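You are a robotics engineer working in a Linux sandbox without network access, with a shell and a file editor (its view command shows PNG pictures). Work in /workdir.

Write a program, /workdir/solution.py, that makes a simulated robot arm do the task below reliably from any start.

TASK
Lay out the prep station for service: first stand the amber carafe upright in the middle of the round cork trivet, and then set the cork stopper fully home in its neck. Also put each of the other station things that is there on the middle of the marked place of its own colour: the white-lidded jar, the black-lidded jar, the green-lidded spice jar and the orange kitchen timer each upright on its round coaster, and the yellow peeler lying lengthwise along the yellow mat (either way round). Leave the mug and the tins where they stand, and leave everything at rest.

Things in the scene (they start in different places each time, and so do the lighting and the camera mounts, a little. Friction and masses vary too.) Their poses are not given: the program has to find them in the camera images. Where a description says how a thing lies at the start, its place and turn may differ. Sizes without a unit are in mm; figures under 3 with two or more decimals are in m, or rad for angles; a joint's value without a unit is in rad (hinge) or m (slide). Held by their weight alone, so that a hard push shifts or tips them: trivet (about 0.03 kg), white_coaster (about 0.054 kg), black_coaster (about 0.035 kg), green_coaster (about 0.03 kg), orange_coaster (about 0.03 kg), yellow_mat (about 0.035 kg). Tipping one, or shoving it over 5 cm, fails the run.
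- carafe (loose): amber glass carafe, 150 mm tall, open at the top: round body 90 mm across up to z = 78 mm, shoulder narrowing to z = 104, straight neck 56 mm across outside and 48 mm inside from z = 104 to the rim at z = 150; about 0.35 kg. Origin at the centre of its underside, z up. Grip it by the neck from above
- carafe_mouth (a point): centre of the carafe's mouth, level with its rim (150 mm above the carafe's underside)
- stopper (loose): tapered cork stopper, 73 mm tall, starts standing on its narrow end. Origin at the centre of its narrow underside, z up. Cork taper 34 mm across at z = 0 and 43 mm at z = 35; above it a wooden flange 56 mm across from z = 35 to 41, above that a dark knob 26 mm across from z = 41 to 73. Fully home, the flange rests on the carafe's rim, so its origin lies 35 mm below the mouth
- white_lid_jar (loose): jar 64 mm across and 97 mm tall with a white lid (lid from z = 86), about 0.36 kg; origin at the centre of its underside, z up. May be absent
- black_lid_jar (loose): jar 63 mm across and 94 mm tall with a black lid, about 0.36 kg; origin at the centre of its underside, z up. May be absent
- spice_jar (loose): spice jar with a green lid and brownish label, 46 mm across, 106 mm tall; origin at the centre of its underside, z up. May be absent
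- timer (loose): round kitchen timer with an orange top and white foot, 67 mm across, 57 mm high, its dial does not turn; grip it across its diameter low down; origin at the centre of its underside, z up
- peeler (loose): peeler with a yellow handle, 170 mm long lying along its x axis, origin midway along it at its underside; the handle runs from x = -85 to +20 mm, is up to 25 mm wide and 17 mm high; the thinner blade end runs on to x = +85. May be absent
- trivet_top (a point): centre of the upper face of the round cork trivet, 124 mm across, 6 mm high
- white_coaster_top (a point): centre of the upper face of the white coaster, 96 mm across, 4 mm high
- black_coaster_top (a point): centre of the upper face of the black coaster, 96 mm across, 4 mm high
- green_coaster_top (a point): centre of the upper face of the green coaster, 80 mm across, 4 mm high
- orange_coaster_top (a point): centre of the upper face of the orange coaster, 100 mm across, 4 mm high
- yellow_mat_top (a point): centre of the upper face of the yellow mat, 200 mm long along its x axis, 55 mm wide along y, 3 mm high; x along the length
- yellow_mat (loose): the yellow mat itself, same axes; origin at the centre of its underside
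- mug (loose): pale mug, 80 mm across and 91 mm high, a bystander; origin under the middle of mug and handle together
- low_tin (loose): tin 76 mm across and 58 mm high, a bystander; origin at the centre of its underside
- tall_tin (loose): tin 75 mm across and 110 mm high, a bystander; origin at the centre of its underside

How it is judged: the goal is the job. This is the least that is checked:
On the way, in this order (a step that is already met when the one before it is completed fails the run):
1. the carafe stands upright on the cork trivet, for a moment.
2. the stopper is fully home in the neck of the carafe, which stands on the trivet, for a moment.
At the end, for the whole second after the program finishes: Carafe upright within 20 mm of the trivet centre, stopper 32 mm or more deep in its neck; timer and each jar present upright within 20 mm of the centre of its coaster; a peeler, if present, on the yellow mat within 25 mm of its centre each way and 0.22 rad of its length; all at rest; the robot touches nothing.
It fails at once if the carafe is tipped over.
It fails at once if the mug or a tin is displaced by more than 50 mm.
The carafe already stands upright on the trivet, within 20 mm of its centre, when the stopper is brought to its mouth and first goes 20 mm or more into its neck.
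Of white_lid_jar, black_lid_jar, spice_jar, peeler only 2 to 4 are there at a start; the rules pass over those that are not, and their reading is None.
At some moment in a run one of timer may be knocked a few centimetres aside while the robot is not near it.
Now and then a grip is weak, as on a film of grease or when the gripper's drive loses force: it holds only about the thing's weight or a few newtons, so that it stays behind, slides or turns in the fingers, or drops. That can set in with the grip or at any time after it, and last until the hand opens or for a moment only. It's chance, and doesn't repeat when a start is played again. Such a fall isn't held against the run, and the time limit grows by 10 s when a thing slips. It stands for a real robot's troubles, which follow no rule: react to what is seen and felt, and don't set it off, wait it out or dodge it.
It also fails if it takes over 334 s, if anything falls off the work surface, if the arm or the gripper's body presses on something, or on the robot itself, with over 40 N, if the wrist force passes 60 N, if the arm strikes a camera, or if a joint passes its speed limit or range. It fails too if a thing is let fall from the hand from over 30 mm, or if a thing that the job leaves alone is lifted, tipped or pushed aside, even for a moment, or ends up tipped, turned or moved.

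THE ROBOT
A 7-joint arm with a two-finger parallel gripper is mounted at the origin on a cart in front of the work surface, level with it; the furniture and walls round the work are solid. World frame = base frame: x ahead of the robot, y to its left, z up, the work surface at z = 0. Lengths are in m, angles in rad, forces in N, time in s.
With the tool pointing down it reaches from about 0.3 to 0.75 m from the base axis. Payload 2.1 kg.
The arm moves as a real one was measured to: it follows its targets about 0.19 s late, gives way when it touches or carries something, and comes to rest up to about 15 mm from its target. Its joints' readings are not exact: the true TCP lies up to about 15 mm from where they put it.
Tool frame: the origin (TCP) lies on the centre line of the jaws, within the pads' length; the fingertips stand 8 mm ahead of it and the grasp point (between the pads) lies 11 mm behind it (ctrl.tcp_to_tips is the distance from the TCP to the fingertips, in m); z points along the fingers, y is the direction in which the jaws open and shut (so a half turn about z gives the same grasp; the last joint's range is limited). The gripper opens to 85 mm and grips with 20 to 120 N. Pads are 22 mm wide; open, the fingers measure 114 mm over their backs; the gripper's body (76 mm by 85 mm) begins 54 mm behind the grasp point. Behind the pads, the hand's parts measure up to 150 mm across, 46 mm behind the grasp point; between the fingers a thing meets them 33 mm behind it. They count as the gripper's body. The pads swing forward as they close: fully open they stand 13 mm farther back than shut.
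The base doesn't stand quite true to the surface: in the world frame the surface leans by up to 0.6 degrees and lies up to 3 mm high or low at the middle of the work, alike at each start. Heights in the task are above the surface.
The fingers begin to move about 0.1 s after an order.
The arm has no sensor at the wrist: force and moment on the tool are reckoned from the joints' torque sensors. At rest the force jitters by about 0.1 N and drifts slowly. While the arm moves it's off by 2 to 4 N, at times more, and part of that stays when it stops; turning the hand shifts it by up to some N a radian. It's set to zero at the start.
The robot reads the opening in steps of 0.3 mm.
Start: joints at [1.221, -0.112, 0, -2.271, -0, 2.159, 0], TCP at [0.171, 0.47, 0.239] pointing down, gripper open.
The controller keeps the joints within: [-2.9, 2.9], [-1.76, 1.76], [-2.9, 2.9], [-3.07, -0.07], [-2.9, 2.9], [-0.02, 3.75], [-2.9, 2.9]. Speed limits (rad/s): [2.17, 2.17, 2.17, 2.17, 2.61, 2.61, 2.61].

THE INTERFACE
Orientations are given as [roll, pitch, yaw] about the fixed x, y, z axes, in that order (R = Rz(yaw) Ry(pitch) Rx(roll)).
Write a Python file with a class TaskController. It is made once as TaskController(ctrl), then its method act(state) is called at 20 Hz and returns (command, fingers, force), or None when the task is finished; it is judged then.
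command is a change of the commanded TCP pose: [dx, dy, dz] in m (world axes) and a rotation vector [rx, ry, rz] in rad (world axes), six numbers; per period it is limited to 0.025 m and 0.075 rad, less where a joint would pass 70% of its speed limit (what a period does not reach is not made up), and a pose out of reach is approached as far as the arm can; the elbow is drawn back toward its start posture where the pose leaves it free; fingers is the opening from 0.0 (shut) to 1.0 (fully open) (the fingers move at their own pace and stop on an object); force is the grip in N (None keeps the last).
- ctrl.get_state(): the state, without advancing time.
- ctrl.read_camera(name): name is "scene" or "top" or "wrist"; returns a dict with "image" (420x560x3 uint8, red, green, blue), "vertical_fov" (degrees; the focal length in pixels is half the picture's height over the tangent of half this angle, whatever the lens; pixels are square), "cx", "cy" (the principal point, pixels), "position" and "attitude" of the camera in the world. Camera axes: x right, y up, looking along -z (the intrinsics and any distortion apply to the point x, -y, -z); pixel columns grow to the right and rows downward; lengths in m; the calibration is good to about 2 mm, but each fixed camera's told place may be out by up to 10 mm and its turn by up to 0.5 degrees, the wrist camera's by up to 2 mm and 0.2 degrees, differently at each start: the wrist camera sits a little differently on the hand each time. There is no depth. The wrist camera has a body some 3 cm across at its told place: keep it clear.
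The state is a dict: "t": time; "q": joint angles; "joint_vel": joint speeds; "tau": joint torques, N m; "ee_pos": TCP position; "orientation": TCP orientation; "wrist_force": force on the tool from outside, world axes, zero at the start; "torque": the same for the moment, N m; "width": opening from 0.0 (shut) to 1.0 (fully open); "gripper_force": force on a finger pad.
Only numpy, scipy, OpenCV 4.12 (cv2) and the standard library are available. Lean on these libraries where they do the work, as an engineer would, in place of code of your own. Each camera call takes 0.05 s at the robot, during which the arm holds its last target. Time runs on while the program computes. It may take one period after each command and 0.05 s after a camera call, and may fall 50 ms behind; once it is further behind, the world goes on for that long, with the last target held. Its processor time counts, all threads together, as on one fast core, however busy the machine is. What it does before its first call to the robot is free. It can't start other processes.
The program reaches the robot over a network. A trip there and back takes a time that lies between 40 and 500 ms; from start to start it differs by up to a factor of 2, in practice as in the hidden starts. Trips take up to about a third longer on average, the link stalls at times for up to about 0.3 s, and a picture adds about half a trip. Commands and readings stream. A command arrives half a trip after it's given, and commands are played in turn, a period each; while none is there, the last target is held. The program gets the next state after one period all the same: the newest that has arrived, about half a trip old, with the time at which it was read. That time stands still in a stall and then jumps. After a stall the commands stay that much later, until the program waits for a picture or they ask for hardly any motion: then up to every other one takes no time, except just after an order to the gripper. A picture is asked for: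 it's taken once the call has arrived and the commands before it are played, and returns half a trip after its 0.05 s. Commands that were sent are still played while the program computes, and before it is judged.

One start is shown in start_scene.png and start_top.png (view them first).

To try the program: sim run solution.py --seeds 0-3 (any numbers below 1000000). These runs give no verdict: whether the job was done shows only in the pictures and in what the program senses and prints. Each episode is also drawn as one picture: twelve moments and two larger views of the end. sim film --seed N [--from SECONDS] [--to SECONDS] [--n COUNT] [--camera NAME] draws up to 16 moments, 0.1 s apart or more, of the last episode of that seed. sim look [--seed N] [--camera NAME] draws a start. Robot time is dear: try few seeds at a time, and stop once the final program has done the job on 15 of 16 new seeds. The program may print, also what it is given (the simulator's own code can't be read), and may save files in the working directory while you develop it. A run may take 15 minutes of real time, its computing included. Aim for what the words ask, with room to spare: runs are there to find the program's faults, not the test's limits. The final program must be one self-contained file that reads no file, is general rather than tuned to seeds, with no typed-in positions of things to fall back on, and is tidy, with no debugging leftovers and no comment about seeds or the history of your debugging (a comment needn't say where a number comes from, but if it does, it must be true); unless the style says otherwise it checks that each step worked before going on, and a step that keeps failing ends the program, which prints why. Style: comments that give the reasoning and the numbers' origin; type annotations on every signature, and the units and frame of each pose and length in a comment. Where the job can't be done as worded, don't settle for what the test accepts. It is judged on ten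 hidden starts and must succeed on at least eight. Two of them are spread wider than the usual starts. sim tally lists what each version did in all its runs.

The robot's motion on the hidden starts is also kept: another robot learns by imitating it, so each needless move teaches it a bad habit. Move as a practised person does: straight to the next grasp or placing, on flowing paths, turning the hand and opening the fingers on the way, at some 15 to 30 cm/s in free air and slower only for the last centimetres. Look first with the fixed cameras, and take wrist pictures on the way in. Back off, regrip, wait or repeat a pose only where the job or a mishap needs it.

View /workdir/start_scene.png

View /workdir/start_top.png

```bash
cd /workdir; ls -la; sim --help; sim run --help; sim look --help; sim film --help; nproc; python3 -V; python3 -c "import scipy,cv2,numpy;print(scipy.__version__,cv2.__version__,numpy.__version__)"; pip list 2>/dev/null
```

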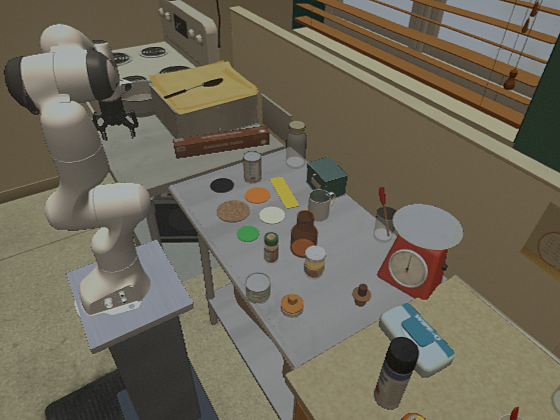

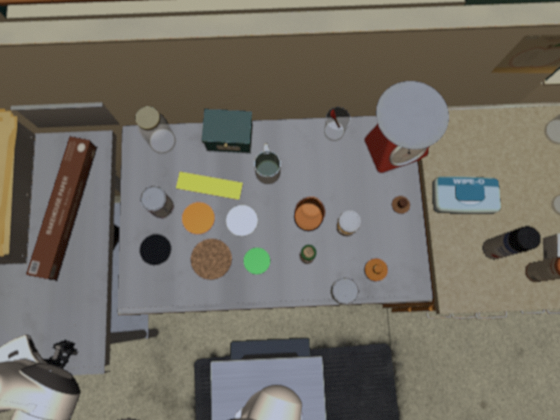

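```text
total 668
drwxr-xr-x  3 agent agent   4096 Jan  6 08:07 .
drwxr-xr-x 23 root  root    4096 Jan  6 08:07 ..
drwxr-xr-x  2 agent agent   4096 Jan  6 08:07 pics
-rw-r--r--  1 agent agent 369048 Jan  1  1970 start_scene.png
-rw-r--r--  1 agent agent 298111 Jan  1  1970 start_top.png
usage: sim [-h] {run,look,film,tally} ...

positional arguments:
  {run,look,film,tally}

options:
  -h, --help            show this help message and exit
usage: sim run [-h] [--seeds SEEDS] [--film] program

positional arguments:
  program

options:
  -h, --help     show this help message and exit
  --seeds SEEDS
  --film
usage: sim look [-h] [--seed SEED] [--camera CAMERA]

options:
  -h, --help       show this help message and exit
  --seed SEED
  --camera CAMERA
usage: sim film [-h] [--seed SEED] [--from START] [--to STOP] [--n N]
                [--camera CAMERA]

options:
  -h, --help       show this help message and exit
  --seed SEED
  --from START
  --to STOP
  --n N
  --camera CAMERA
4
Python 3.13.15
1.16.1 4.12.0 2.3.5
```

```bash
cd /workdir; for s in 1 2 3; do sim look --seed $s --camera top; done; sim look --seed 1 --camera wrist; sim look --seed 1;  ls -la pics; sim tally; python3 -c "
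import cv2,glob
for f in glob.glob('pics/*'): print(f, cv2.imread(f).shape)"
```

```text
picture: /workdir/pics/look_1.png
picture: /workdir/pics/look_2.png
picture: /workdir/pics/look_3.png
picture: /workdir/pics/look_4.png
picture: /workdir/pics/look_5.png
total 1620
drwxr-xr-x 2 agent agent   4096 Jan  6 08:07 .
drwxr-xr-x 3 agent agent   4096 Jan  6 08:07 ..
-rw-r--r-- 1 agent agent 296020 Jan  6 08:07 look_1.png
-rw-r--r-- 1 agent agent 299995 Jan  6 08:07 look_2.png
-rw-r--r-- 1 agent agent 297218 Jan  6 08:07 look_3.png
-rw-r--r-- 1 agent agent 373514 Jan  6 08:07 look_4.png
-rw-r--r-- 1 agent agent 369238 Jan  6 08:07 look_5.png
no runs yet
pics/look_5.png (420, 560, 3)
pics/look_4.png (420, 560, 3)
pics/look_3.png (420, 560, 3)
pics/look_1.png (420, 560, 3)
pics/look_2.png (420, 560, 3)
```

```bash
cd /workdir; for s in 4 5 6 7 8 9; do sim look --seed $s --camera top; done; python3 -c "
import cv2,numpy as np
ims=[cv2.imread(f'pics/look_{i}.png')[70:340,90:470] for i in [1,2,3,6,7,8,9,10,11]]
m=np.vstack([np.hstack(ims[i*3:i*3+3]) for i in range(3)])
cv2.imwrite('m.png',cv2.resize(m,None,fx=1.7,fy=1.7,interpolation=cv2.INTER_CUBIC))"
```

View /workdir/m.png

View /workdir/pics/look_4.png

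```text
picture: /workdir/pics/look_6.png
picture: /workdir/pics/look_7.png
picture: /workdir/pics/look_8.png
picture: /workdir/pics/look_9.png
picture: /workdir/pics/look_10.png
picture: /workdir/pics/look_11.png
```

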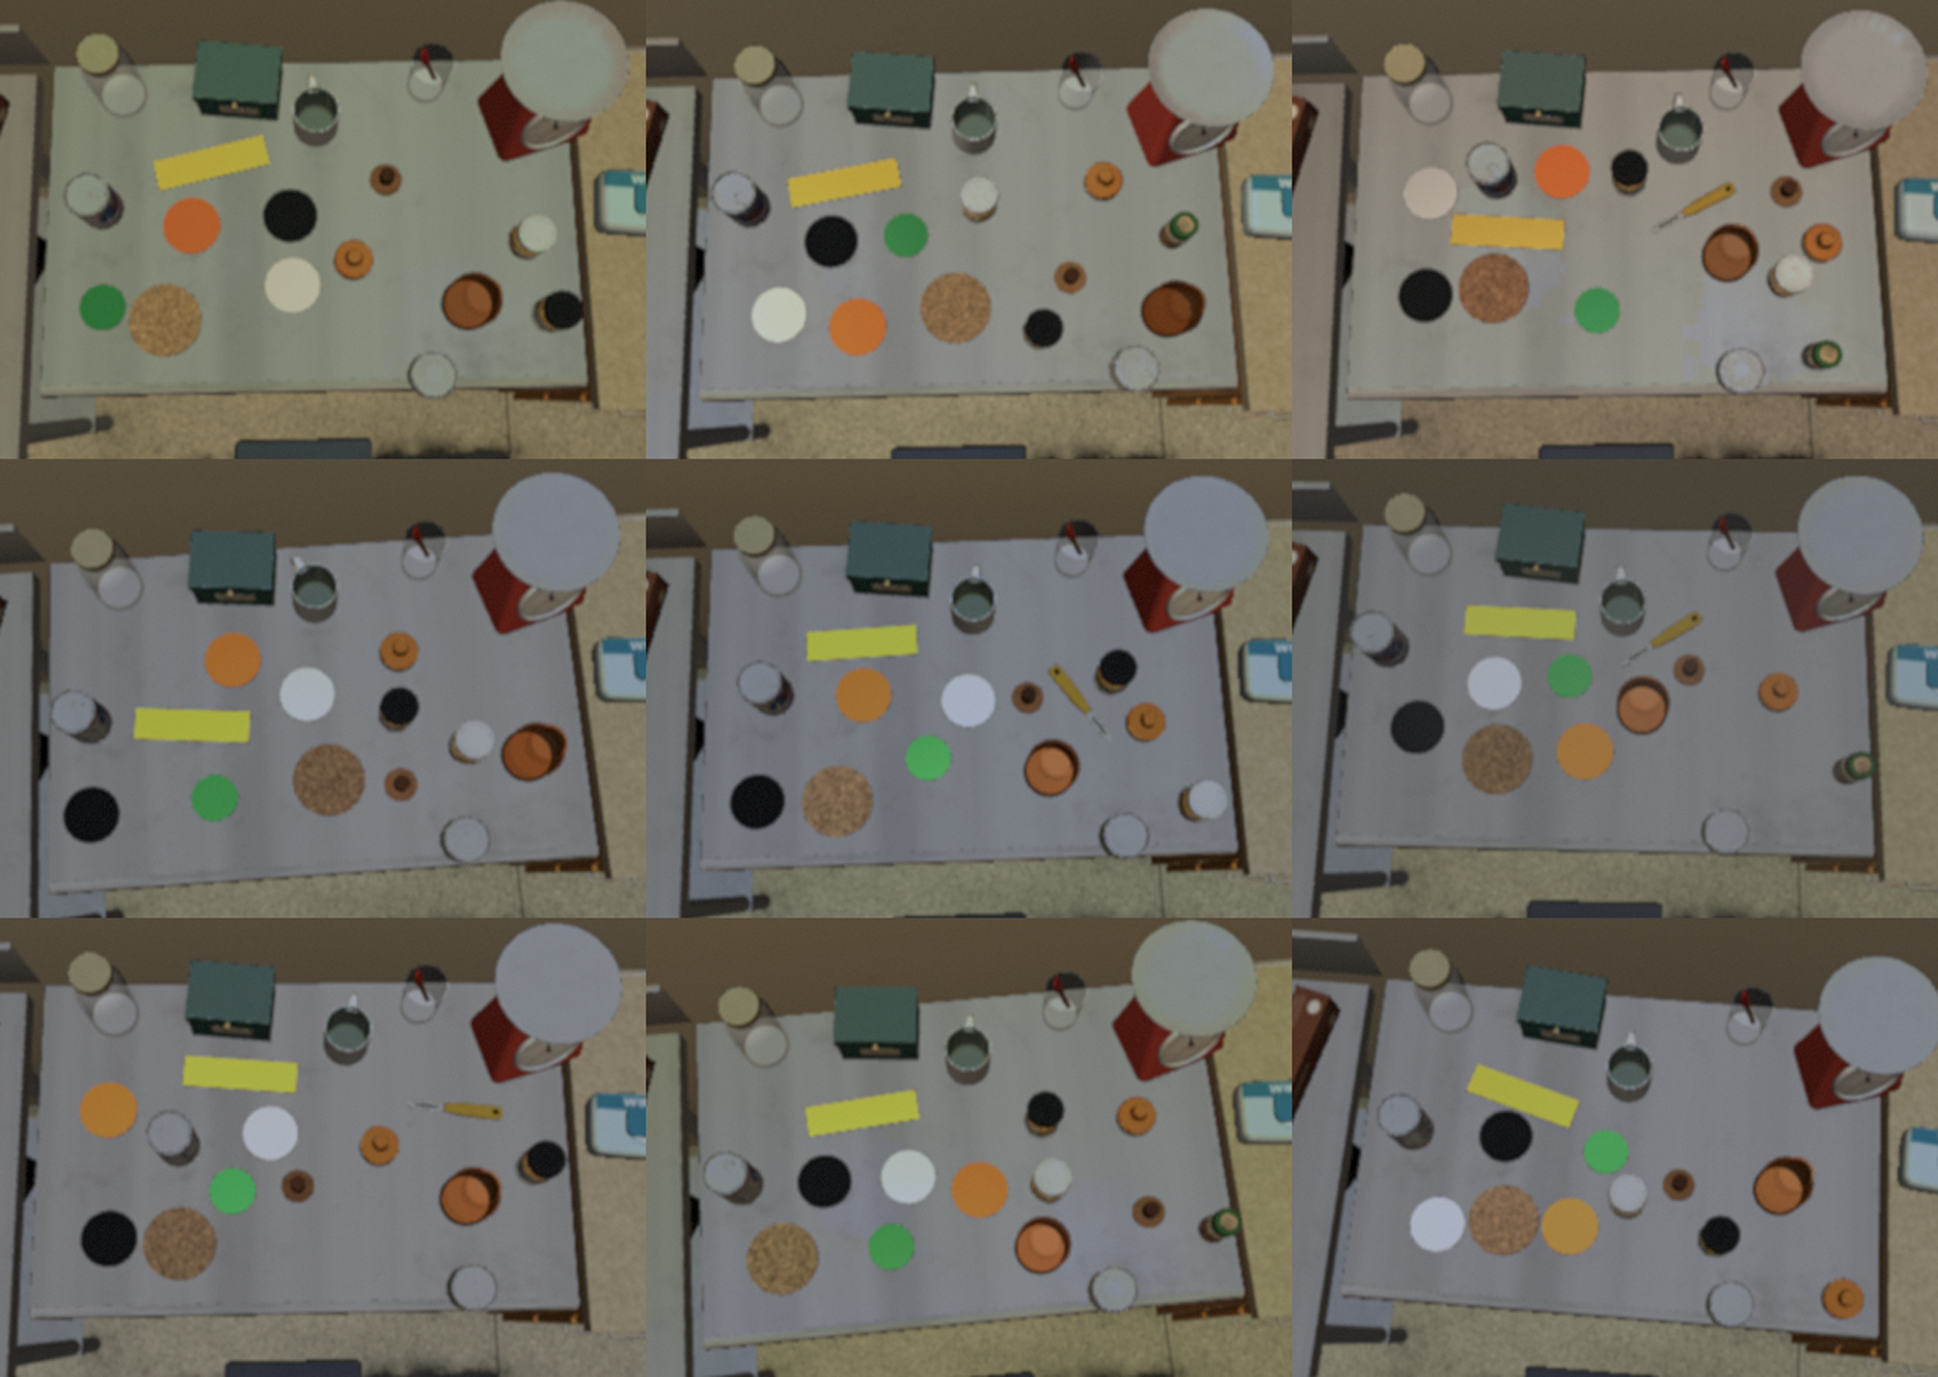

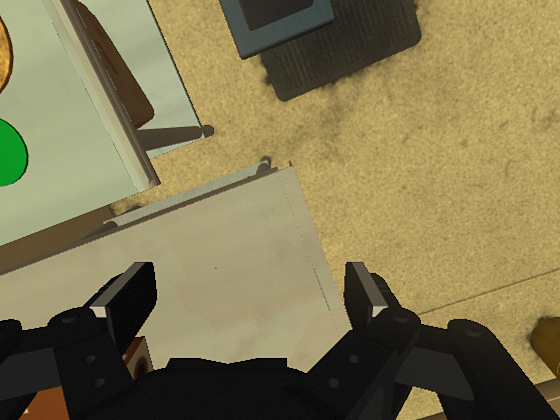

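```bash
cd /workdir; mkdir -p dev data; cat > dev/probe.py <<'E'
import numpy as np, pickle, time, os
class TaskController:
    def __init__(s, ctrl):
        s.c=ctrl
        print([a for a in dir(ctrl) if not a.startswith('_')], ctrl.tcp_to_tips)
    def act(s, st):
        d={'st':st}
        for n in ('top','scene','wrist'):
            d[n]=s.c.read_camera(n)
            print(n,{k:v for k,v in d[n].items() if k!='image'}, s.c.get_state()['t'])
        print(st)
        k=0
        while os.path.exists(f'/workdir/data/start_{k}.pkl'): k+=1
        pickle.dump(d,open(f'/workdir/data/start_{k}.pkl','wb'))
        return None
E
time sim run dev/probe.py --seeds 0-1; ls data; sim tally
```

```text
seed 0: ran (2.07 s)
  peaks (forces smoothed over 0.04 s; joint_speed as a share of its limit): {'wrist_N': 0.05, 'joint_speed': 0.0}
  printed:
    ['MotionError', 'get_state', 'read_camera', 'tcp_to_tips'] 0.008
    top {'vertical_fov': 47.36815989677819, 'cx': 278.3971349411915, 'cy': 210.93561403003366, 'position': array([ 0.2871306 , -0.02508404,  1.4014945 ]), 'attitude': array([ 0.20988667,  0.0029061 , -1.57806246])} 0.1833
    scene {'vertical_fov': 52.52413484527597, 'cx': 280.1349115604721, 'cy': 208.36244336645862, 'position': array([-0.06453234, -0.99779009,  1.03900406]), 'attitude': array([ 0.88143003,  0.02848274, -0.58612247])} 0.4583
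    wrist {'vertical_fov': 66.91718222617217, 'cx': 279.7498087949494, 'cy': 207.28179459224808, 'position': array([0.13504696, 0.40821103, 0.37425552]), 'attitude': array([-2.83212133e-01,  1.03689385e-03,  2.79090659e+00])} 0.7
    {'t': 0.0, 'q': array([ 1.22097622e+00, -1.12515887e-01, -1.58256139e-04, -2.27005592e+00,
           -1.87735098e-07,  2.15934592e+00,  4.28290268e-05]), 'joint_vel': array([-1.39770285e-03, -3.06988146e-04, -1.34287042e-03, -2.92844687e-05,
            5.43177677e-04,  2.23976050e-03,  9.98625052e-05]), 'tau': array([-1.06741723e-02, -2.61484545e+01, -2.55896330e-02,  2.21555970e+01,
            5.68846841e-01,  2.37327152e+00,  3.90574455e-02]), 'ee_pos': array([0.17158816, 0.47010562, 0.24012343]), 'orientation': array([-3.14157496e+00, -1.80589149e-03,  1.22077621e+00]), 'wrist_force': array([0., 0., 0.]), 'torque': array([-0.0035365 , -0.00228754, -0.00531946]), 'gripper_force': 0.0, 'width': 1.0012295081967213}
seed 1: ran (1.86 s)
  peaks (forces smoothed over 0.04 s; joint_speed as a share of its limit): {'wrist_N': 0.05, 'joint_speed': 0.0}
  printed:
    ['MotionError', 'get_state', 'read_camera', 'tcp_to_tips'] 0.008
    top {'vertical_fov': 47.36815989677819, 'cx': 278.3971349411915, 'cy': 210.93561403003366, 'position': array([ 0.28197941, -0.03423707,  1.39378858]), 'attitude': array([ 0.1857589 ,  0.00301444, -1.58965094])} 0.1417
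    scene {'vertical_fov': 52.52413484527597, 'cx': 280.1349115604721, 'cy': 208.36244336645862, 'position': array([-0.04662795, -0.9782329 ,  1.03795856]), 'attitude': array([ 0.88614265,  0.00260657, -0.57736169])} 0.3333
    wrist {'vertical_fov': 66.91718222617217, 'cx': 279.7498087949494, 'cy': 207.28179459224808, 'position': array([0.13504762, 0.40821078, 0.37425392]), 'attitude': array([-2.83211921e-01,  1.03703448e-03,  2.79090671e+00])} 0.5083
    {'t': 0.0, 'q': array([ 1.22100365e+00, -1.12490755e-01, -1.96501060e-04, -2.27008321e+00,
            7.55915040e-06,  2.15941846e+00, -1.13761098e-05]), 'joint_vel': array([-0.00119401,  0.00021031,  0.00131464,  0.00117572,  0.00071802,
            0.00118246,  0.00049892]), 'tau': array([-7.32498314e-04, -2.60744790e+01,  9.97308507e-03,  2.22436565e+01,
            6.34743274e-01,  2.40168329e+00,  3.78991882e-02]), 'ee_pos': array([0.17159354, 0.4701101 , 0.24010488]), 'orientation': array([-3.14156432e+00, -1.82599916e-03,  1.22081553e+00]), 'wrist_force': array([0., 0., 0.]), 'torque': array([ 0.0052493 , -0.01201015,  0.00355332]), 'gripper_force': 0.0, 'width': 1.0012295081967213}
2 run
start_0.pkl
start_1.pkl
version 1, dev/probe.py: 2 runs, on seeds 0-1; peak wrist force 0 N, highest fall 0 mm, largest shift of a thing to be left alone 0 mm
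The program as it stands hasn't run.

real	0m4.866s
user	0m0.030s
sys	0m0.005s
```

```bash
cd /workdir; cat > dev/probe2.py <<'E'
import numpy as np, pickle, time, os
from scipy.spatial.transform import Rotation as R
class TaskController:
    def __init__(s, ctrl):
        s.c=ctrl; s.g=s.run(); s.log=[]; s.pics=[]; s.f=1.0
    def pic(s,n):
        d=s.c.read_camera(n); d['name']=n; d['st']=s.c.get_state(); d['k']=len(s.log); s.pics.append(d)
    def move(s,p,yaw,T):
        n=int(T*20); p0=s.p.copy(); y0=s.y
        for i in range(1,n+1):
            u=i/n; u=u**3*(10-15*u+6*u*u)
            q=p0+(np.array(p)-p0)*u; y=y0+(yaw-y0)*u
            d=np.r_[q-s.p,0,0,y-s.y]; s.p=q; s.y=y
            yield d
    def wait(s,n):
        for i in range(n): yield np.zeros(6)
    def run(s):
        s.p=s.st['ee_pos'].copy(); s.y=s.st['orientation'][2]
        s.pic('top'); s.pic('scene')
        for p,y in [((.45,.2,.25),.4),((.5,-.05,.25),0),((.45,-.25,.24),-.4),((.45,-.25,.24),1.0),((.6,-.15,.24),-1.2),((.6,.15,.22),0)]:
            yield from s.move(p,y,1.8)
            s.pic('wrist')
            yield from s.wait(15)
            s.pic('wrist'); s.pic('top'); s.pic('scene')
        for d in [(.002,0,0),(.002,0,0),(0,.003,0),(0,0,-.003),(-.004,0,0)]:
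            yield from s.move(s.p+d,s.y,.1)
            yield from s.wait(12)
        s.f=0.0
        yield from s.wait(25); s.pic('wrist')
        s.f=0.5
        yield from s.wait(20); s.pic('wrist')
    def act(s, st):
        s.st=st
        d=next(s.g,None)
        if d is None:
            k=0
            while os.path.exists(f'/workdir/data/mv_{k}.pkl'): k+=1
            pickle.dump((s.log,s.pics),open(f'/workdir/data/mv_{k}.pkl','wb')); return None
        s.log.append((st,s.p.copy(),s.y,s.f))
        return d,s.f,40
E
time sim run dev/probe2.py --seeds 3; cat > dev/a.py <<'E'
import pickle,numpy as np,cv2
np.set_printoptions(precision=1,suppress=True,linewidth=200)
log,pics=pickle.load(open('data/mv_0.pkl','rb'))
for i,(st,p,y,f) in enumerate(log):
    if i%3==0: print(i,round(st['t'],2),p*1e3,(st['ee_pos']-p)*1e3,np.degrees([st['orientation'][0]%(2*np.pi)-np.pi,st['orientation'][1],st['orientation'][2]-y]),st['wrist_force'],round(st['width'],2),round(st['gripper_force'],1))
w=[p['image'][...,::-1] for p in pics if p['name']=='wrist']
w=[w[i] for i in (0,1,3,5,7,9,11,12,13)]
cv2.imwrite('m.png',np.vstack([np.hstack(w[i*3:i*3+3]) for i in range(3)]))
E
python3 dev/a.py
```

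View /workdir/m.png

```text
seed 3: ran (27.78 s, 0.06 s of it while the program computed)
  peaks (forces smoothed over 0.04 s; joint_speed as a share of its limit): {'wrist_N': 1.25, 'joint_speed': 0.68}
seed 3 drawn, picture: /workdir/pics/film_3_3.png
1 run
0 0.0 [171.6 470.1 240.1] [-0.1  0.1 -0. ] [ 0.  -0.1  0. ] [0. 0. 0.] 1.0 0.0
3 0.46 [174.8 467.  240.2] [-3.2  3.1 -0.1] [ 0.  -0.1  0.5] [-0.3  0.1  0.1] 1.0 0.0
6 0.61 [186.6 455.6 240.6] [-14.9  14.5  -0.6] [ 0.  -0.1  2.5] [-0.7 -0.3  0.1] 1.0 0.0
9 0.76 [209.2 433.7 241.4] [-35.   35.5  -1.3] [ 0.  -0.1  6. ] [-1.4 -1.  -2.7] 1.0 0.0
12 0.91 [241.9 401.9 242.6] [-57.1  61.9  -3.2] [ 0.1 -0.  10.2] [-2.  -0.3 -2.7] 1.0 0.0
15 1.06 [282. 363. 244.] [-75.   84.4  -5.7] [ 0.3  0.2 13.8] [-0.6  0.3 -2.3] 1.0 0.0
18 1.21 [325.3 321.  245.6] [-84.6  97.8  -6.6] [ 0.5  0.3 15.9] [-0.9 -2.  -0.5] 1.0 0.0
21 1.36 [366.9 280.6 247.1] [-84.4  99.5  -6. ] [ 0.5  0.1 16.5] [-0.8 -0.4 -2.4] 1.0 0.0
24 1.51 [402.5 246.1 248.3] [-75.9  90.   -4.8] [ 0.6 -0.2 15.4] [ 0.  -2.7 -1.3] 1.0 0.0
27 1.66 [428.7 220.6 249.2] [-61.8  70.8  -4.4] [ 0.7 -0.4 12.8] [ 0.7 -0.2 -1.5] 1.0 0.0
30 1.8 [444.  205.8 249.8] [-47.5  47.6  -3.8] [ 1.  -0.5  9.5] [ 0.5 -3.3 -2.4] 1.0 0.0
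33 1.96 [449.6 200.4 250. ] [-26.8  22.2  -0.5] [ 1.1 -1.   5.4] [ 1.8 -4.1 -3.4] 1.0 0.0
36 2.11 [450. 200. 250.] [-10.2   5.6   0.9] [ 0.9 -1.2  2.6] [-0.7 -3.  -1.4] 1.0 0.0
39 2.46 [450. 200. 250.] [ 0.8 -1.7 -1.3] [ 0.3 -1.   0.9] [ 0.1 -1.9 -3. ] 1.0 0.0
42 2.61 [450. 200. 250.] [ 0.6 -0.6 -1.4] [ 0.3 -1.   0.9] [-0.1 -1.3 -2. ] 1.0 0.0
45 2.75 [450. 200. 250.] [ 0.7 -0.6 -1.1] [ 0.2 -1.   0.9] [-0.9 -1.7 -2.8] 1.0 0.0
48 2.91 [450. 200. 250.] [ 1.  -1.2 -0.8] [ 0.  -1.1  0.8] [-0.  -2.6 -1.6] 1.0 0.0
51 3.06 [450.  199.9 250. ] [ 1.2 -1.6 -0.7] [-0.1 -1.1  0.8] [ 0.4 -1.9 -2.3] 1.0 0.0
54 3.74 [450.6 197.1 250. ] [ 0.9  0.4 -0.8] [-0.3 -1.1  1. ] [-0.2 -2.4 -2. ] 1.0 0.0
57 3.9 [452.7 186.6 250. ] [-1.1 10.9 -0.8] [-0.4 -1.1  2. ] [-0.3 -2.3 -2.2] 1.0 0.0
60 4.05 [456.7 166.3 250. ] [-4.3 29.3 -0.6] [-0.4 -1.1  3.6] [-1.2 -1.  -2.1] 1.0 0.0
63 4.2 [462.6 136.8 250. ] [-7.  51.2 -0.6] [-0.4 -1.1  5.4] [-0.6  0.3 -1.1] 1.0 0.0
66 4.35 [469.8 100.8 250. ] [-8.2 71.2 -0.7] [-0.4 -1.   6.7] [-1.  -1.  -1.5] 1.0 0.0
69 4.49 [477.6  62.  250. ] [-8.4 86.  -1.1] [-0.4 -0.9  7.4] [-1.1 -1.  -0.8] 1.0 0.0
72 4.65 [485.1  24.6 250. ] [-6.4 87.  -2.1] [-0.2 -0.8  7.1] [-1.3 -0.  -2.9] 1.0 0.0
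75 4.8 [491.5  -7.4 250. ] [-5.4 79.2 -2.6] [ 0.1 -0.7  6.4] [ 0.2  0.9 -2.1] 1.0 0.0
78 4.95 [496.2 -30.9 250. ] [-6.  63.6 -3.2] [ 0.3 -0.7  5.1] [-1.  -2.  -2.5] 1.0 0.0
81 5.1 [498.9 -44.6 250. ] [-6.6 43.8 -2.5] [ 0.4 -0.8  3.4] [ 0.1 -2.8 -1.9] 1.0 0.0
84 5.24 [499.9 -49.6 250. ] [-5.2 24.7 -0.5] [ 0.4 -1.   1.7] [ 0.1 -0.6 -1.2] 1.0 0.0
87 5.38 [500. -50. 250.] [-2.7  9.4  0.2] [ 0.2 -1.2  0.4] [ 0.2 -3.6 -1.5] 1.0 0.0
90 5.73 [500. -50. 250.] [ 0.3 -0.6 -1.2] [-0.1 -1.  -0.5] [ 1.6 -1.6 -1.1] 1.0 0.0
93 5.89 [500. -50. 250.] [ 0.6  0.2 -1.3] [-0.2 -1.  -0.4] [ 1.3 -1.4 -2.1] 1.0 0.0
96 6.03 [500. -50. 250.] [ 0.6  0.1 -1.1] [-0.3 -1.  -0.3] [ 0.9 -0.9 -2.2] 1.0 0.0
99 6.19 [500. -50. 250.] [ 0.6 -0.4 -0.9] [-0.4 -1.  -0.4] [ 1.2 -0.2 -1.3] 1.0 0.0
102 6.34 [500. -50. 250.] [ 0.6 -0.8 -0.8] [-0.5 -1.  -0.4] [ 1.2 -0.9 -1.1] 1.0 0.0
105 7.05 [499.4 -52.3 249.9] [ 1.   0.7 -0.8] [-0.7 -1.  -0.1] [ 0.2 -0.3  0.4] 1.0 0.0
108 7.21 [497.3 -60.7 249.5] [ 3.1  9.1 -0.3] [-0.8 -1.   0.8] [ 0.8 -0.1  0.3] 1.0 0.0
111 7.32 [493.3 -77.  248.7] [ 7.1 24.3  0.5] [-0.8 -1.   2.6] [-0.6 -0.6 -1.2] 1.0 0.0
114 7.51 [ 487.4 -100.5  247.5] [12.1 39.9  1.7] [-0.9 -1.   4.4] [ 0.5 -1.5 -2.6] 1.0 0.0
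117 7.66 [ 480.2 -129.3  246. ] [17.9 58.1  3.2] [-0.9 -1.   6.6] [ 0.8 -0.4 -1.1] 1.0 0.0
120 7.81 [ 472.4 -160.4  244.5] [22.9 72.   4.7] [-0.9 -1.   8.1] [ 0.9 -1.6 -2.3] 1.0 0.0
123 7.96 [ 464.9 -190.3  243. ] [24.9 75.8  5.7] [-0.8 -0.9  8.6] [-0.4 -0.6 -2.2] 1.0 0.0
126 8.11 [ 458.5 -215.9  241.7] [22.7 70.2  5.7] [-0.7 -0.8  8. ] [-0.8 -2.9 -0.6] 1.0 0.0
129 8.26 [ 453.8 -234.7  240.8] [16.6 58.2  4.5] [-0.6 -0.6  6.7] [-0.1 -2.3 -1.8] 1.0 0.0
132 8.41 [ 451.1 -245.7  240.2] [ 8.3 42.2  2.7] [-0.6 -0.3  4.8] [ 0.2 -2.6 -1.8] 1.0 0.0
135 8.56 [ 450.1 -249.7  240. ] [ 1.7 24.4  1.8] [-0.7 -0.2  2.7] [ 0.5 -1.7 -2.6] 1.0 0.0
138 8.71 [ 450. -250.  240.] [-2.4  9.5  1.3] [-0.8 -0.2  1. ] [-1.  -1.2 -0.9] 1.0 0.0
141 9.09 [ 450. -250.  240.] [-3.7 -0.5  0. ] [-0.9 -0.1 -0.2] [-0.3 -1.  -2.3] 1.0 0.0
144 9.25 [ 450. -250.  240.] [-3.2  0.2  0. ] [-0.9 -0.1 -0.1] [-1.  -1.6 -1.3] 1.0 0.0
147 9.39 [ 450. -250.  240.] [-3.1  0.4  0.2] [-0.9 -0.1 -0.2] [-1.4 -1.5 -2.1] 1.0 0.0
150 9.54 [ 450. -250.  240.] [-3.1  0.3  0.3] [-0.9 -0.1 -0.2] [-1.1 -1.5 -1.3] 1.0 0.0
153 9.7 [ 450. -250.  240.] [-3.2  0.2  0.3] [-0.9 -0.1 -0.3] [-1.2 -1.5 -1.4] 1.0 0.0
156 10.4 [ 450. -250.  240.] [-3.3  0.1  0.2] [-0.9 -0.1 -1.2] [-1.  -1.2 -1.4] 1.0 0.0
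159 10.54 [ 450. -250.  240.] [-3.2  0.2  0.2] [-0.9 -0.1 -4.6] [-0.9 -0.9 -1.1] 1.0 0.0
162 10.7 [ 450. -250.  240.] [-3.2  0.3  0.2] [ -1.   -0.1 -10.1] [-0.2 -2.1 -2.5] 1.0 0.0
165 10.85 [ 450. -250.  240.] [-3.2  0.2  0.3] [ -1.   -0.1 -16.6] [-0.6 -1.1 -0.6] 1.0 0.0
168 10.99 [ 450. -250.  240.] [-3.2  0.2  0.3] [ -1.   0. -23.] [ 0.6 -2.2 -1.4] 1.0 0.0
171 11.08 [ 450. -250.  240.] [-3.2  0.2  0.3] [ -1.    0.1 -30.7] [ 0.9 -1.2 -2.1] 1.0 0.0
174 11.29 [ 450. -250.  240.] [-3.2  0.2  0.3] [ -0.8   0.3 -29.7] [-1.1 -1.6 -3.2] 1.0 0.0
177 11.45 [ 450. -250.  240.] [-3.2  0.2  0.3] [ -0.8   0.4 -30.6] [-0.2 -0.1 -2.3] 1.0 0.0
180 11.6 [ 450. -250.  240.] [-3.2  0.3  0.3] [ -0.7   0.5 -26.8] [-0.5 -0.8 -1.4] 1.0 0.0
183 11.75 [ 450. -250.  240.] [-3.2  0.3  0.2] [ -0.5   0.6 -20.1] [ 0.8 -1.3 -2.4] 1.0 0.0
186 11.9 [ 450. -250.  240.] [-3.2  0.3  0.2] [ -0.4   0.7 -12.4] [ 0.5 -0.2 -3. ] 1.0 0.0
189 12.05 [ 450. -250.  240.] [-3.2  0.3  0.1] [-0.3  0.7 -6. ] [-1.  -1.5 -1.6] 1.0 0.0
192 12.46 [ 450. -250.  240.] [-3.2  0.4  0.1] [-0.2  0.8 -0.6] [-0.4 -1.6 -1.7] 1.0 0.0
195 12.59 [ 450. -250.  240.] [-3.2  0.4  0.1] [-0.2  0.8 -0.4] [-0.2 -0.6 -2.3] 1.0 0.0
198 12.76 [ 450. -250.  240.] [-3.1  0.5  0.1] [-0.2  0.8 -0.4] [-0.7 -1.2 -2.3] 1.0 0.0
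201 12.91 [ 450. -250.  240.] [-3.1  0.5  0.1] [-0.2  0.8 -0.4] [-0.7 -1.  -2.3] 1.0 0.0
204 13.06 [ 450. -250.  240.] [-3.2  0.4  0.1] [-0.2  0.8 -0.3] [-0.7 -0.9 -2.6] 1.0 0.0
207 13.8 [ 451.7 -248.8  240. ] [-4.9 -0.8  0.1] [-0.2  0.8  1.1] [-0.7 -0.8 -2.5] 1.0 0.0
210 13.94 [ 458.1 -244.6  240. ] [-11.2  -4.9   0. ] [-0.2  0.8  6.4] [-0.8 -0.4 -2.3] 1.0 0.0
213 14.1 [ 470.2 -236.5  240. ] [-22.4 -12.2   0.1] [-0.2  0.6 16. ] [-0.7 -0.1 -2.3] 1.0 0.0
216 14.24 [ 487.9 -224.7  240. ] [-36.  -21.2   0.5] [-0.4  0.5 26.9] [-1.6 -1.7 -2.6] 1.0 0.0
219 14.39 [ 509.5 -210.3  240. ] [-47.8 -28.6   1.1] [-0.6  0.4 36.7] [-0.4 -3.1 -1.3] 1.0 0.0
222 14.55 [ 532.8 -194.8  240. ] [-54.7 -33.5   1.7] [-0.9  0.1 44.1] [-1.9 -1.9 -3.1] 1.0 0.0
225 14.7 [ 555.2 -179.8  240. ] [-56.3 -35.6   2. ] [-1.2 -0.4 50.5] [-1.1 -1.  -0.9] 1.0 0.0
228 14.85 [ 574.4 -167.1  240. ] [-51.6 -33.    1.9] [-1.3 -1.  53.8] [ 0.1 -2.1 -0. ] 1.0 0.0
231 15.0 [ 588.5 -157.6  240. ] [-42.8 -26.7   1.5] [-0.9 -1.3 52.8] [-0.2 -2.8 -2.6] 1.0 0.0
234 15.14 [ 596.8 -152.2  240. ] [-31.9 -19.5   1.2] [-0.6 -1.5 47.6] [ 0.4 -1.  -0.6] 1.0 0.0
237 15.3 [ 599.8 -150.2  240. ] [-17.7 -10.3   0.5] [-0.2 -1.5 37.8] [-0.5 -1.8 -2.7] 1.0 0.0
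240 15.45 [ 600. -150.  240.] [-7.1 -3.8 -0.4] [-0.  -1.4 30. ] [ 0.3 -2.7 -2.4] 1.0 0.0
243 15.79 [ 600. -150.  240.] [-0.3 -2.7 -1.1] [ 0.1 -1.3 24.7] [ 2.  -2.4 -0.9] 1.0 0.0
246 15.94 [ 600. -150.  240.] [-0.3 -3.3 -0.8] [ 0.  -1.3 24.4] [ 0.8 -2.8 -0.4] 1.0 0.0
249 16.09 [ 600. -150.  240.] [-0.3 -3.3 -0.7] [ 0.  -1.3 24.3] [ 0.7 -3.  -1. ] 1.0 0.0
252 16.24 [ 600. -150.  240.] [-0.3 -3.4 -0.8] [ 0.  -1.3 24.3] [ 0.7 -3.  -0.7] 1.0 0.0
255 16.39 [ 600.  -149.9  240. ] [-0.3 -3.4 -0.7] [ 0.  -1.3 24.3] [ 0.5 -3.2 -0.5] 1.0 0.0
258 17.09 [ 600.  -146.5  239.8] [-0.3 -6.8 -0.5] [ 0.  -1.3 23.5] [ 0.3 -2.9 -0.7] 1.0 0.0
261 17.23 [ 600.  -133.9  238.9] [ -0.3 -19.4   0.3] [ 0.  -1.3 20.6] [ 0.4 -3.  -0.6] 1.0 0.0
264 17.38 [ 600.  -109.5  237.3] [  0.  -42.5   2. ] [ 0.  -1.3 15.2] [-1.3 -2.  -0.5] 1.0 0.0
267 17.53 [600.  -74.2 234.9] [  2.2 -68.6   4.3] [ 0.1 -1.3  8.6] [-1.  -3.  -3.4] 1.0 0.0
270 17.69 [600.  -31.  232.1] [  6.3 -88.4   6. ] [ 0.2 -1.   3.5] [-1.  -3.1 -1.1] 1.0 0.0
273 17.83 [600.   15.6 229. ] [   8.7 -101.6    5.4] [ 0.3 -0.5 -0.4] [ 0.3 -2.1 -1.2] 1.0 0.0
276 17.99 [600.   60.5 226. ] [  9.  -99.    3.9] [ 0.5  0.2 -1. ] [ 1.2 -1.8 -3. ] 1.0 0.0
279 18.13 [600.   98.8 223.4] [  7.3 -90.8   3.9] [ 0.8  0.6 -0.2] [ 0.5 -2.4 -0.9] 1.0 0.0
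282 18.29 [600.  127.1 221.5] [  3.4 -69.7   5. ] [0.9 0.6 4.2] [ 0.5 -0.7 -2.3] 1.0 0.0
285 18.44 [600.  143.5 220.4] [ -1.6 -46.7   6.4] [0.8 0.5 9.4] [-0.1 -0.8 -2.5] 1.0 0.0
288 18.59 [600.  149.5 220. ] [ -6.4 -24.    5. ] [ 0.7  0.5 15.1] [-0.2 -0.9 -0.6] 1.0 0.0
291 18.74 [600. 150. 220.] [-8.6 -7.4  2.8] [ 0.7  0.5 19.4] [-0.2 -1.3 -2.2] 1.0 0.0
294 19.08 [600. 150. 220.] [-7.   0.4  1.3] [ 0.7  0.4 22.2] [ 0.1 -1.7 -2. ] 1.0 0.0
297 19.23 [600. 150. 220.] [-6.4 -0.8  1.3] [ 0.7  0.4 22.3] [-1.  -2.2 -1.3] 1.0 0.0
300 19.38 [600. 150. 220.] [-6.1 -1.6  1.3] [ 0.6  0.4 22.4] [-0.9 -2.2 -0.4] 1.0 0.0
303 19.52 [600. 150. 220.] [-6.  -1.7  1.2] [ 0.4  0.5 22.4] [-0.5 -2.4 -1. ] 1.0 0.0
306 19.68 [601. 150. 220.] [-6.8 -1.9  1. ] [ 0.3  0.5 22.5] [ 0.1 -2.2 -0.9] 1.0 0.0
309 20.38 [602. 150. 220.] [-7.5 -2.6  0.9] [ 0.   0.5 22.6] [-0.4 -0.5 -0.4] 1.0 0.0
312 20.53 [602. 150. 220.] [-6.9 -2.8  1.2] [-0.   0.5 22.6] [-0.3 -1.1 -1. ] 1.0 0.0
315 20.69 [602. 150. 220.] [-5.8 -3.3  1.5] [-0.1  0.4 22.6] [-0.1 -1.2 -1. ] 1.0 0.0
318 20.84 [602. 150. 220.] [-5.3 -3.5  1.3] [-0.2  0.4 22.6] [-0.5 -1.5 -1.6] 1.0 0.0
321 20.99 [604. 150. 220.] [-7.2 -3.7  1.2] [-0.3  0.5 22.6] [ 0.  -1.2 -1.7] 1.0 0.0
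324 21.14 [604. 150. 220.] [-7.1 -3.9  1.2] [-0.4  0.5 22.7] [-0.3 -1.1 -1.3] 1.0 0.0
327 21.29 [604. 150. 220.] [-6.  -4.2  1.4] [-0.5  0.4 22.7] [-0.5 -2.1  0.1] 1.0 0.0
330 21.43 [604. 150. 220.] [-5.  -4.5  1.4] [-0.6  0.4 22.7] [ 1.  -2.3 -1.2] 1.0 0.0
333 21.58 [604. 150. 220.] [-4.7 -4.7  1.1] [-0.6  0.4 22.7] [ 0.4 -2.3 -1.4] 1.0 0.0
336 21.74 [604. 153. 220.] [-4.5 -7.9  1.1] [-0.7  0.4 22.8] [ 0.6 -1.9 -1. ] 1.0 0.0
339 21.89 [604. 153. 220.] [-4.4 -7.8  1.1] [-0.8  0.4 22.8] [ 0.6 -2.1 -0.8] 1.0 0.0
342 22.04 [604. 153. 220.] [-4.4 -6.   1.2] [-0.8  0.4 22.9] [ 1.1 -1.3 -1.5] 1.0 0.0
345 22.18 [604. 153. 220.] [-4.5 -5.   1.2] [-0.8  0.4 23. ] [ 0.2 -2.  -2.1] 1.0 0.0
348 22.34 [604.  153.  218.5] [-4.4 -5.1  2.6] [-0.8  0.4 22.9] [ 0.3 -1.3 -1.2] 1.0 0.0
351 22.48 [604. 153. 217.] [-4.3 -5.3  4.2] [-0.9  0.4 22.9] [-0.5 -1.4 -1.3] 1.0 0.0
354 22.64 [604. 153. 217.] [-4.4 -5.3  3.6] [-0.8  0.5 22.8] [-0.  -2.  -1.5] 1.0 0.0
357 22.78 [604. 153. 217.] [-4.7 -5.3  2.1] [-0.8  0.6 22.8] [ 0.8 -0.9 -1.8] 1.0 0.0
360 22.94 [604. 153. 217.] [-4.8 -5.4  1.2] [-0.8  0.7 22.8] [ 1.1 -0.5 -1.3] 1.0 0.0
363 23.09 [600. 153. 217.] [-0.8 -5.4  1.2] [-0.8  0.7 22.8] [ 1.4 -0.7 -1.1] 1.0 0.0
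366 23.24 [600. 153. 217.] [-0.9 -5.4  1.2] [-0.8  0.7 22.8] [ 1.5 -0.3 -1.2] 1.0 0.0
369 23.39 [600. 153. 217.] [-1.  -4.8  1.1] [-0.8  0.7 22.8] [ 1.4 -1.6 -1.7] 1.0 0.0
372 23.54 [600. 153. 217.] [-1.2 -4.3  1.1] [-0.8  0.7 22.8] [ 1.1 -1.  -2.5] 1.0 0.0
375 23.69 [600. 153. 217.] [-1.2 -4.2  1.1] [-0.8  0.7 22.8] [ 1.  -1.  -2.3] 1.0 0.0
378 23.84 [600. 153. 217.] [-1.2 -4.3  1.1] [-0.8  0.7 22.8] [ 0.6 -0.7 -1.7] 1.0 0.0
381 23.99 [600. 153. 217.] [-1.2 -4.3  1. ] [-0.8  0.7 22.8] [ 0.6 -0.9 -1.6] 0.94 0.0
384 24.14 [600. 153. 217.] [-1.2 -4.3  1. ] [-0.8  0.7 22.8] [ 0.7 -0.8 -1.9] 0.69 0.0
387 24.29 [600. 153. 217.] [-1.2 -4.3  1. ] [-0.8  0.7 22.8] [ 0.3 -0.6 -1.7] 0.43 0.0
390 24.44 [600. 153. 217.] [-1.2 -4.3  1. ] [-0.8  0.7 22.8] [ 0.3 -0.5 -1.7] 0.14 0.0
393 24.59 [600. 153. 217.] [-1.2 -4.3  1. ] [-0.8  0.7 22.8] [ 0.4 -0.6 -1.5] 0.0 0.0
396 24.74 [600. 153. 217.] [-1.2 -4.4  1. ] [-0.8  0.7 22.8] [ 0.2 -0.7 -1.6] 0.0 0.0
399 24.89 [600. 153. 217.] [-1.2 -4.3  1. ] [-0.8  0.7 22.8] [ 0.2 -0.6 -1.8] 0.0 0.0
402 25.23 [600. 153. 217.] [-1.2 -4.3  1. ] [-0.8  0.7 22.8] [ 0.3 -0.2 -1.7] 0.0 0.0
405 25.39 [600. 153. 217.] [-1.2 -4.3  1. ] [-0.8  0.7 22.8] [ 0.2 -0.4 -1.7] 0.02 0.0
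408 25.54 [600. 153. 217.] [-1.2 -4.3  1. ] [-0.8  0.7 22.8] [ 0.2 -0.4 -1.6] 0.27 0.0
411 25.69 [600. 153. 217.] [-1.2 -4.4  1. ] [-0.8  0.7 22.8] [ 0.3 -0.6 -1.6] 0.5 0.0
414 25.84 [600. 153. 217.] [-1.2 -4.3  0.9] [-0.8  0.7 22.8] [ 0.3 -0.5 -1.7] 0.5 0.0
417 25.99 [600. 153. 217.] [-1.2 -4.3  0.9] [-0.8  0.7 22.8] [ 0.3 -0.3 -1.8] 0.5 0.0
420 26.12 [600. 153. 217.] [-1.2 -4.3  0.9] [-0.8  0.7 22.8] [ 0.3 -0.3 -1.7] 0.5 0.0

real	0m36.244s
user	0m0.037s
sys	0m0.000s
```

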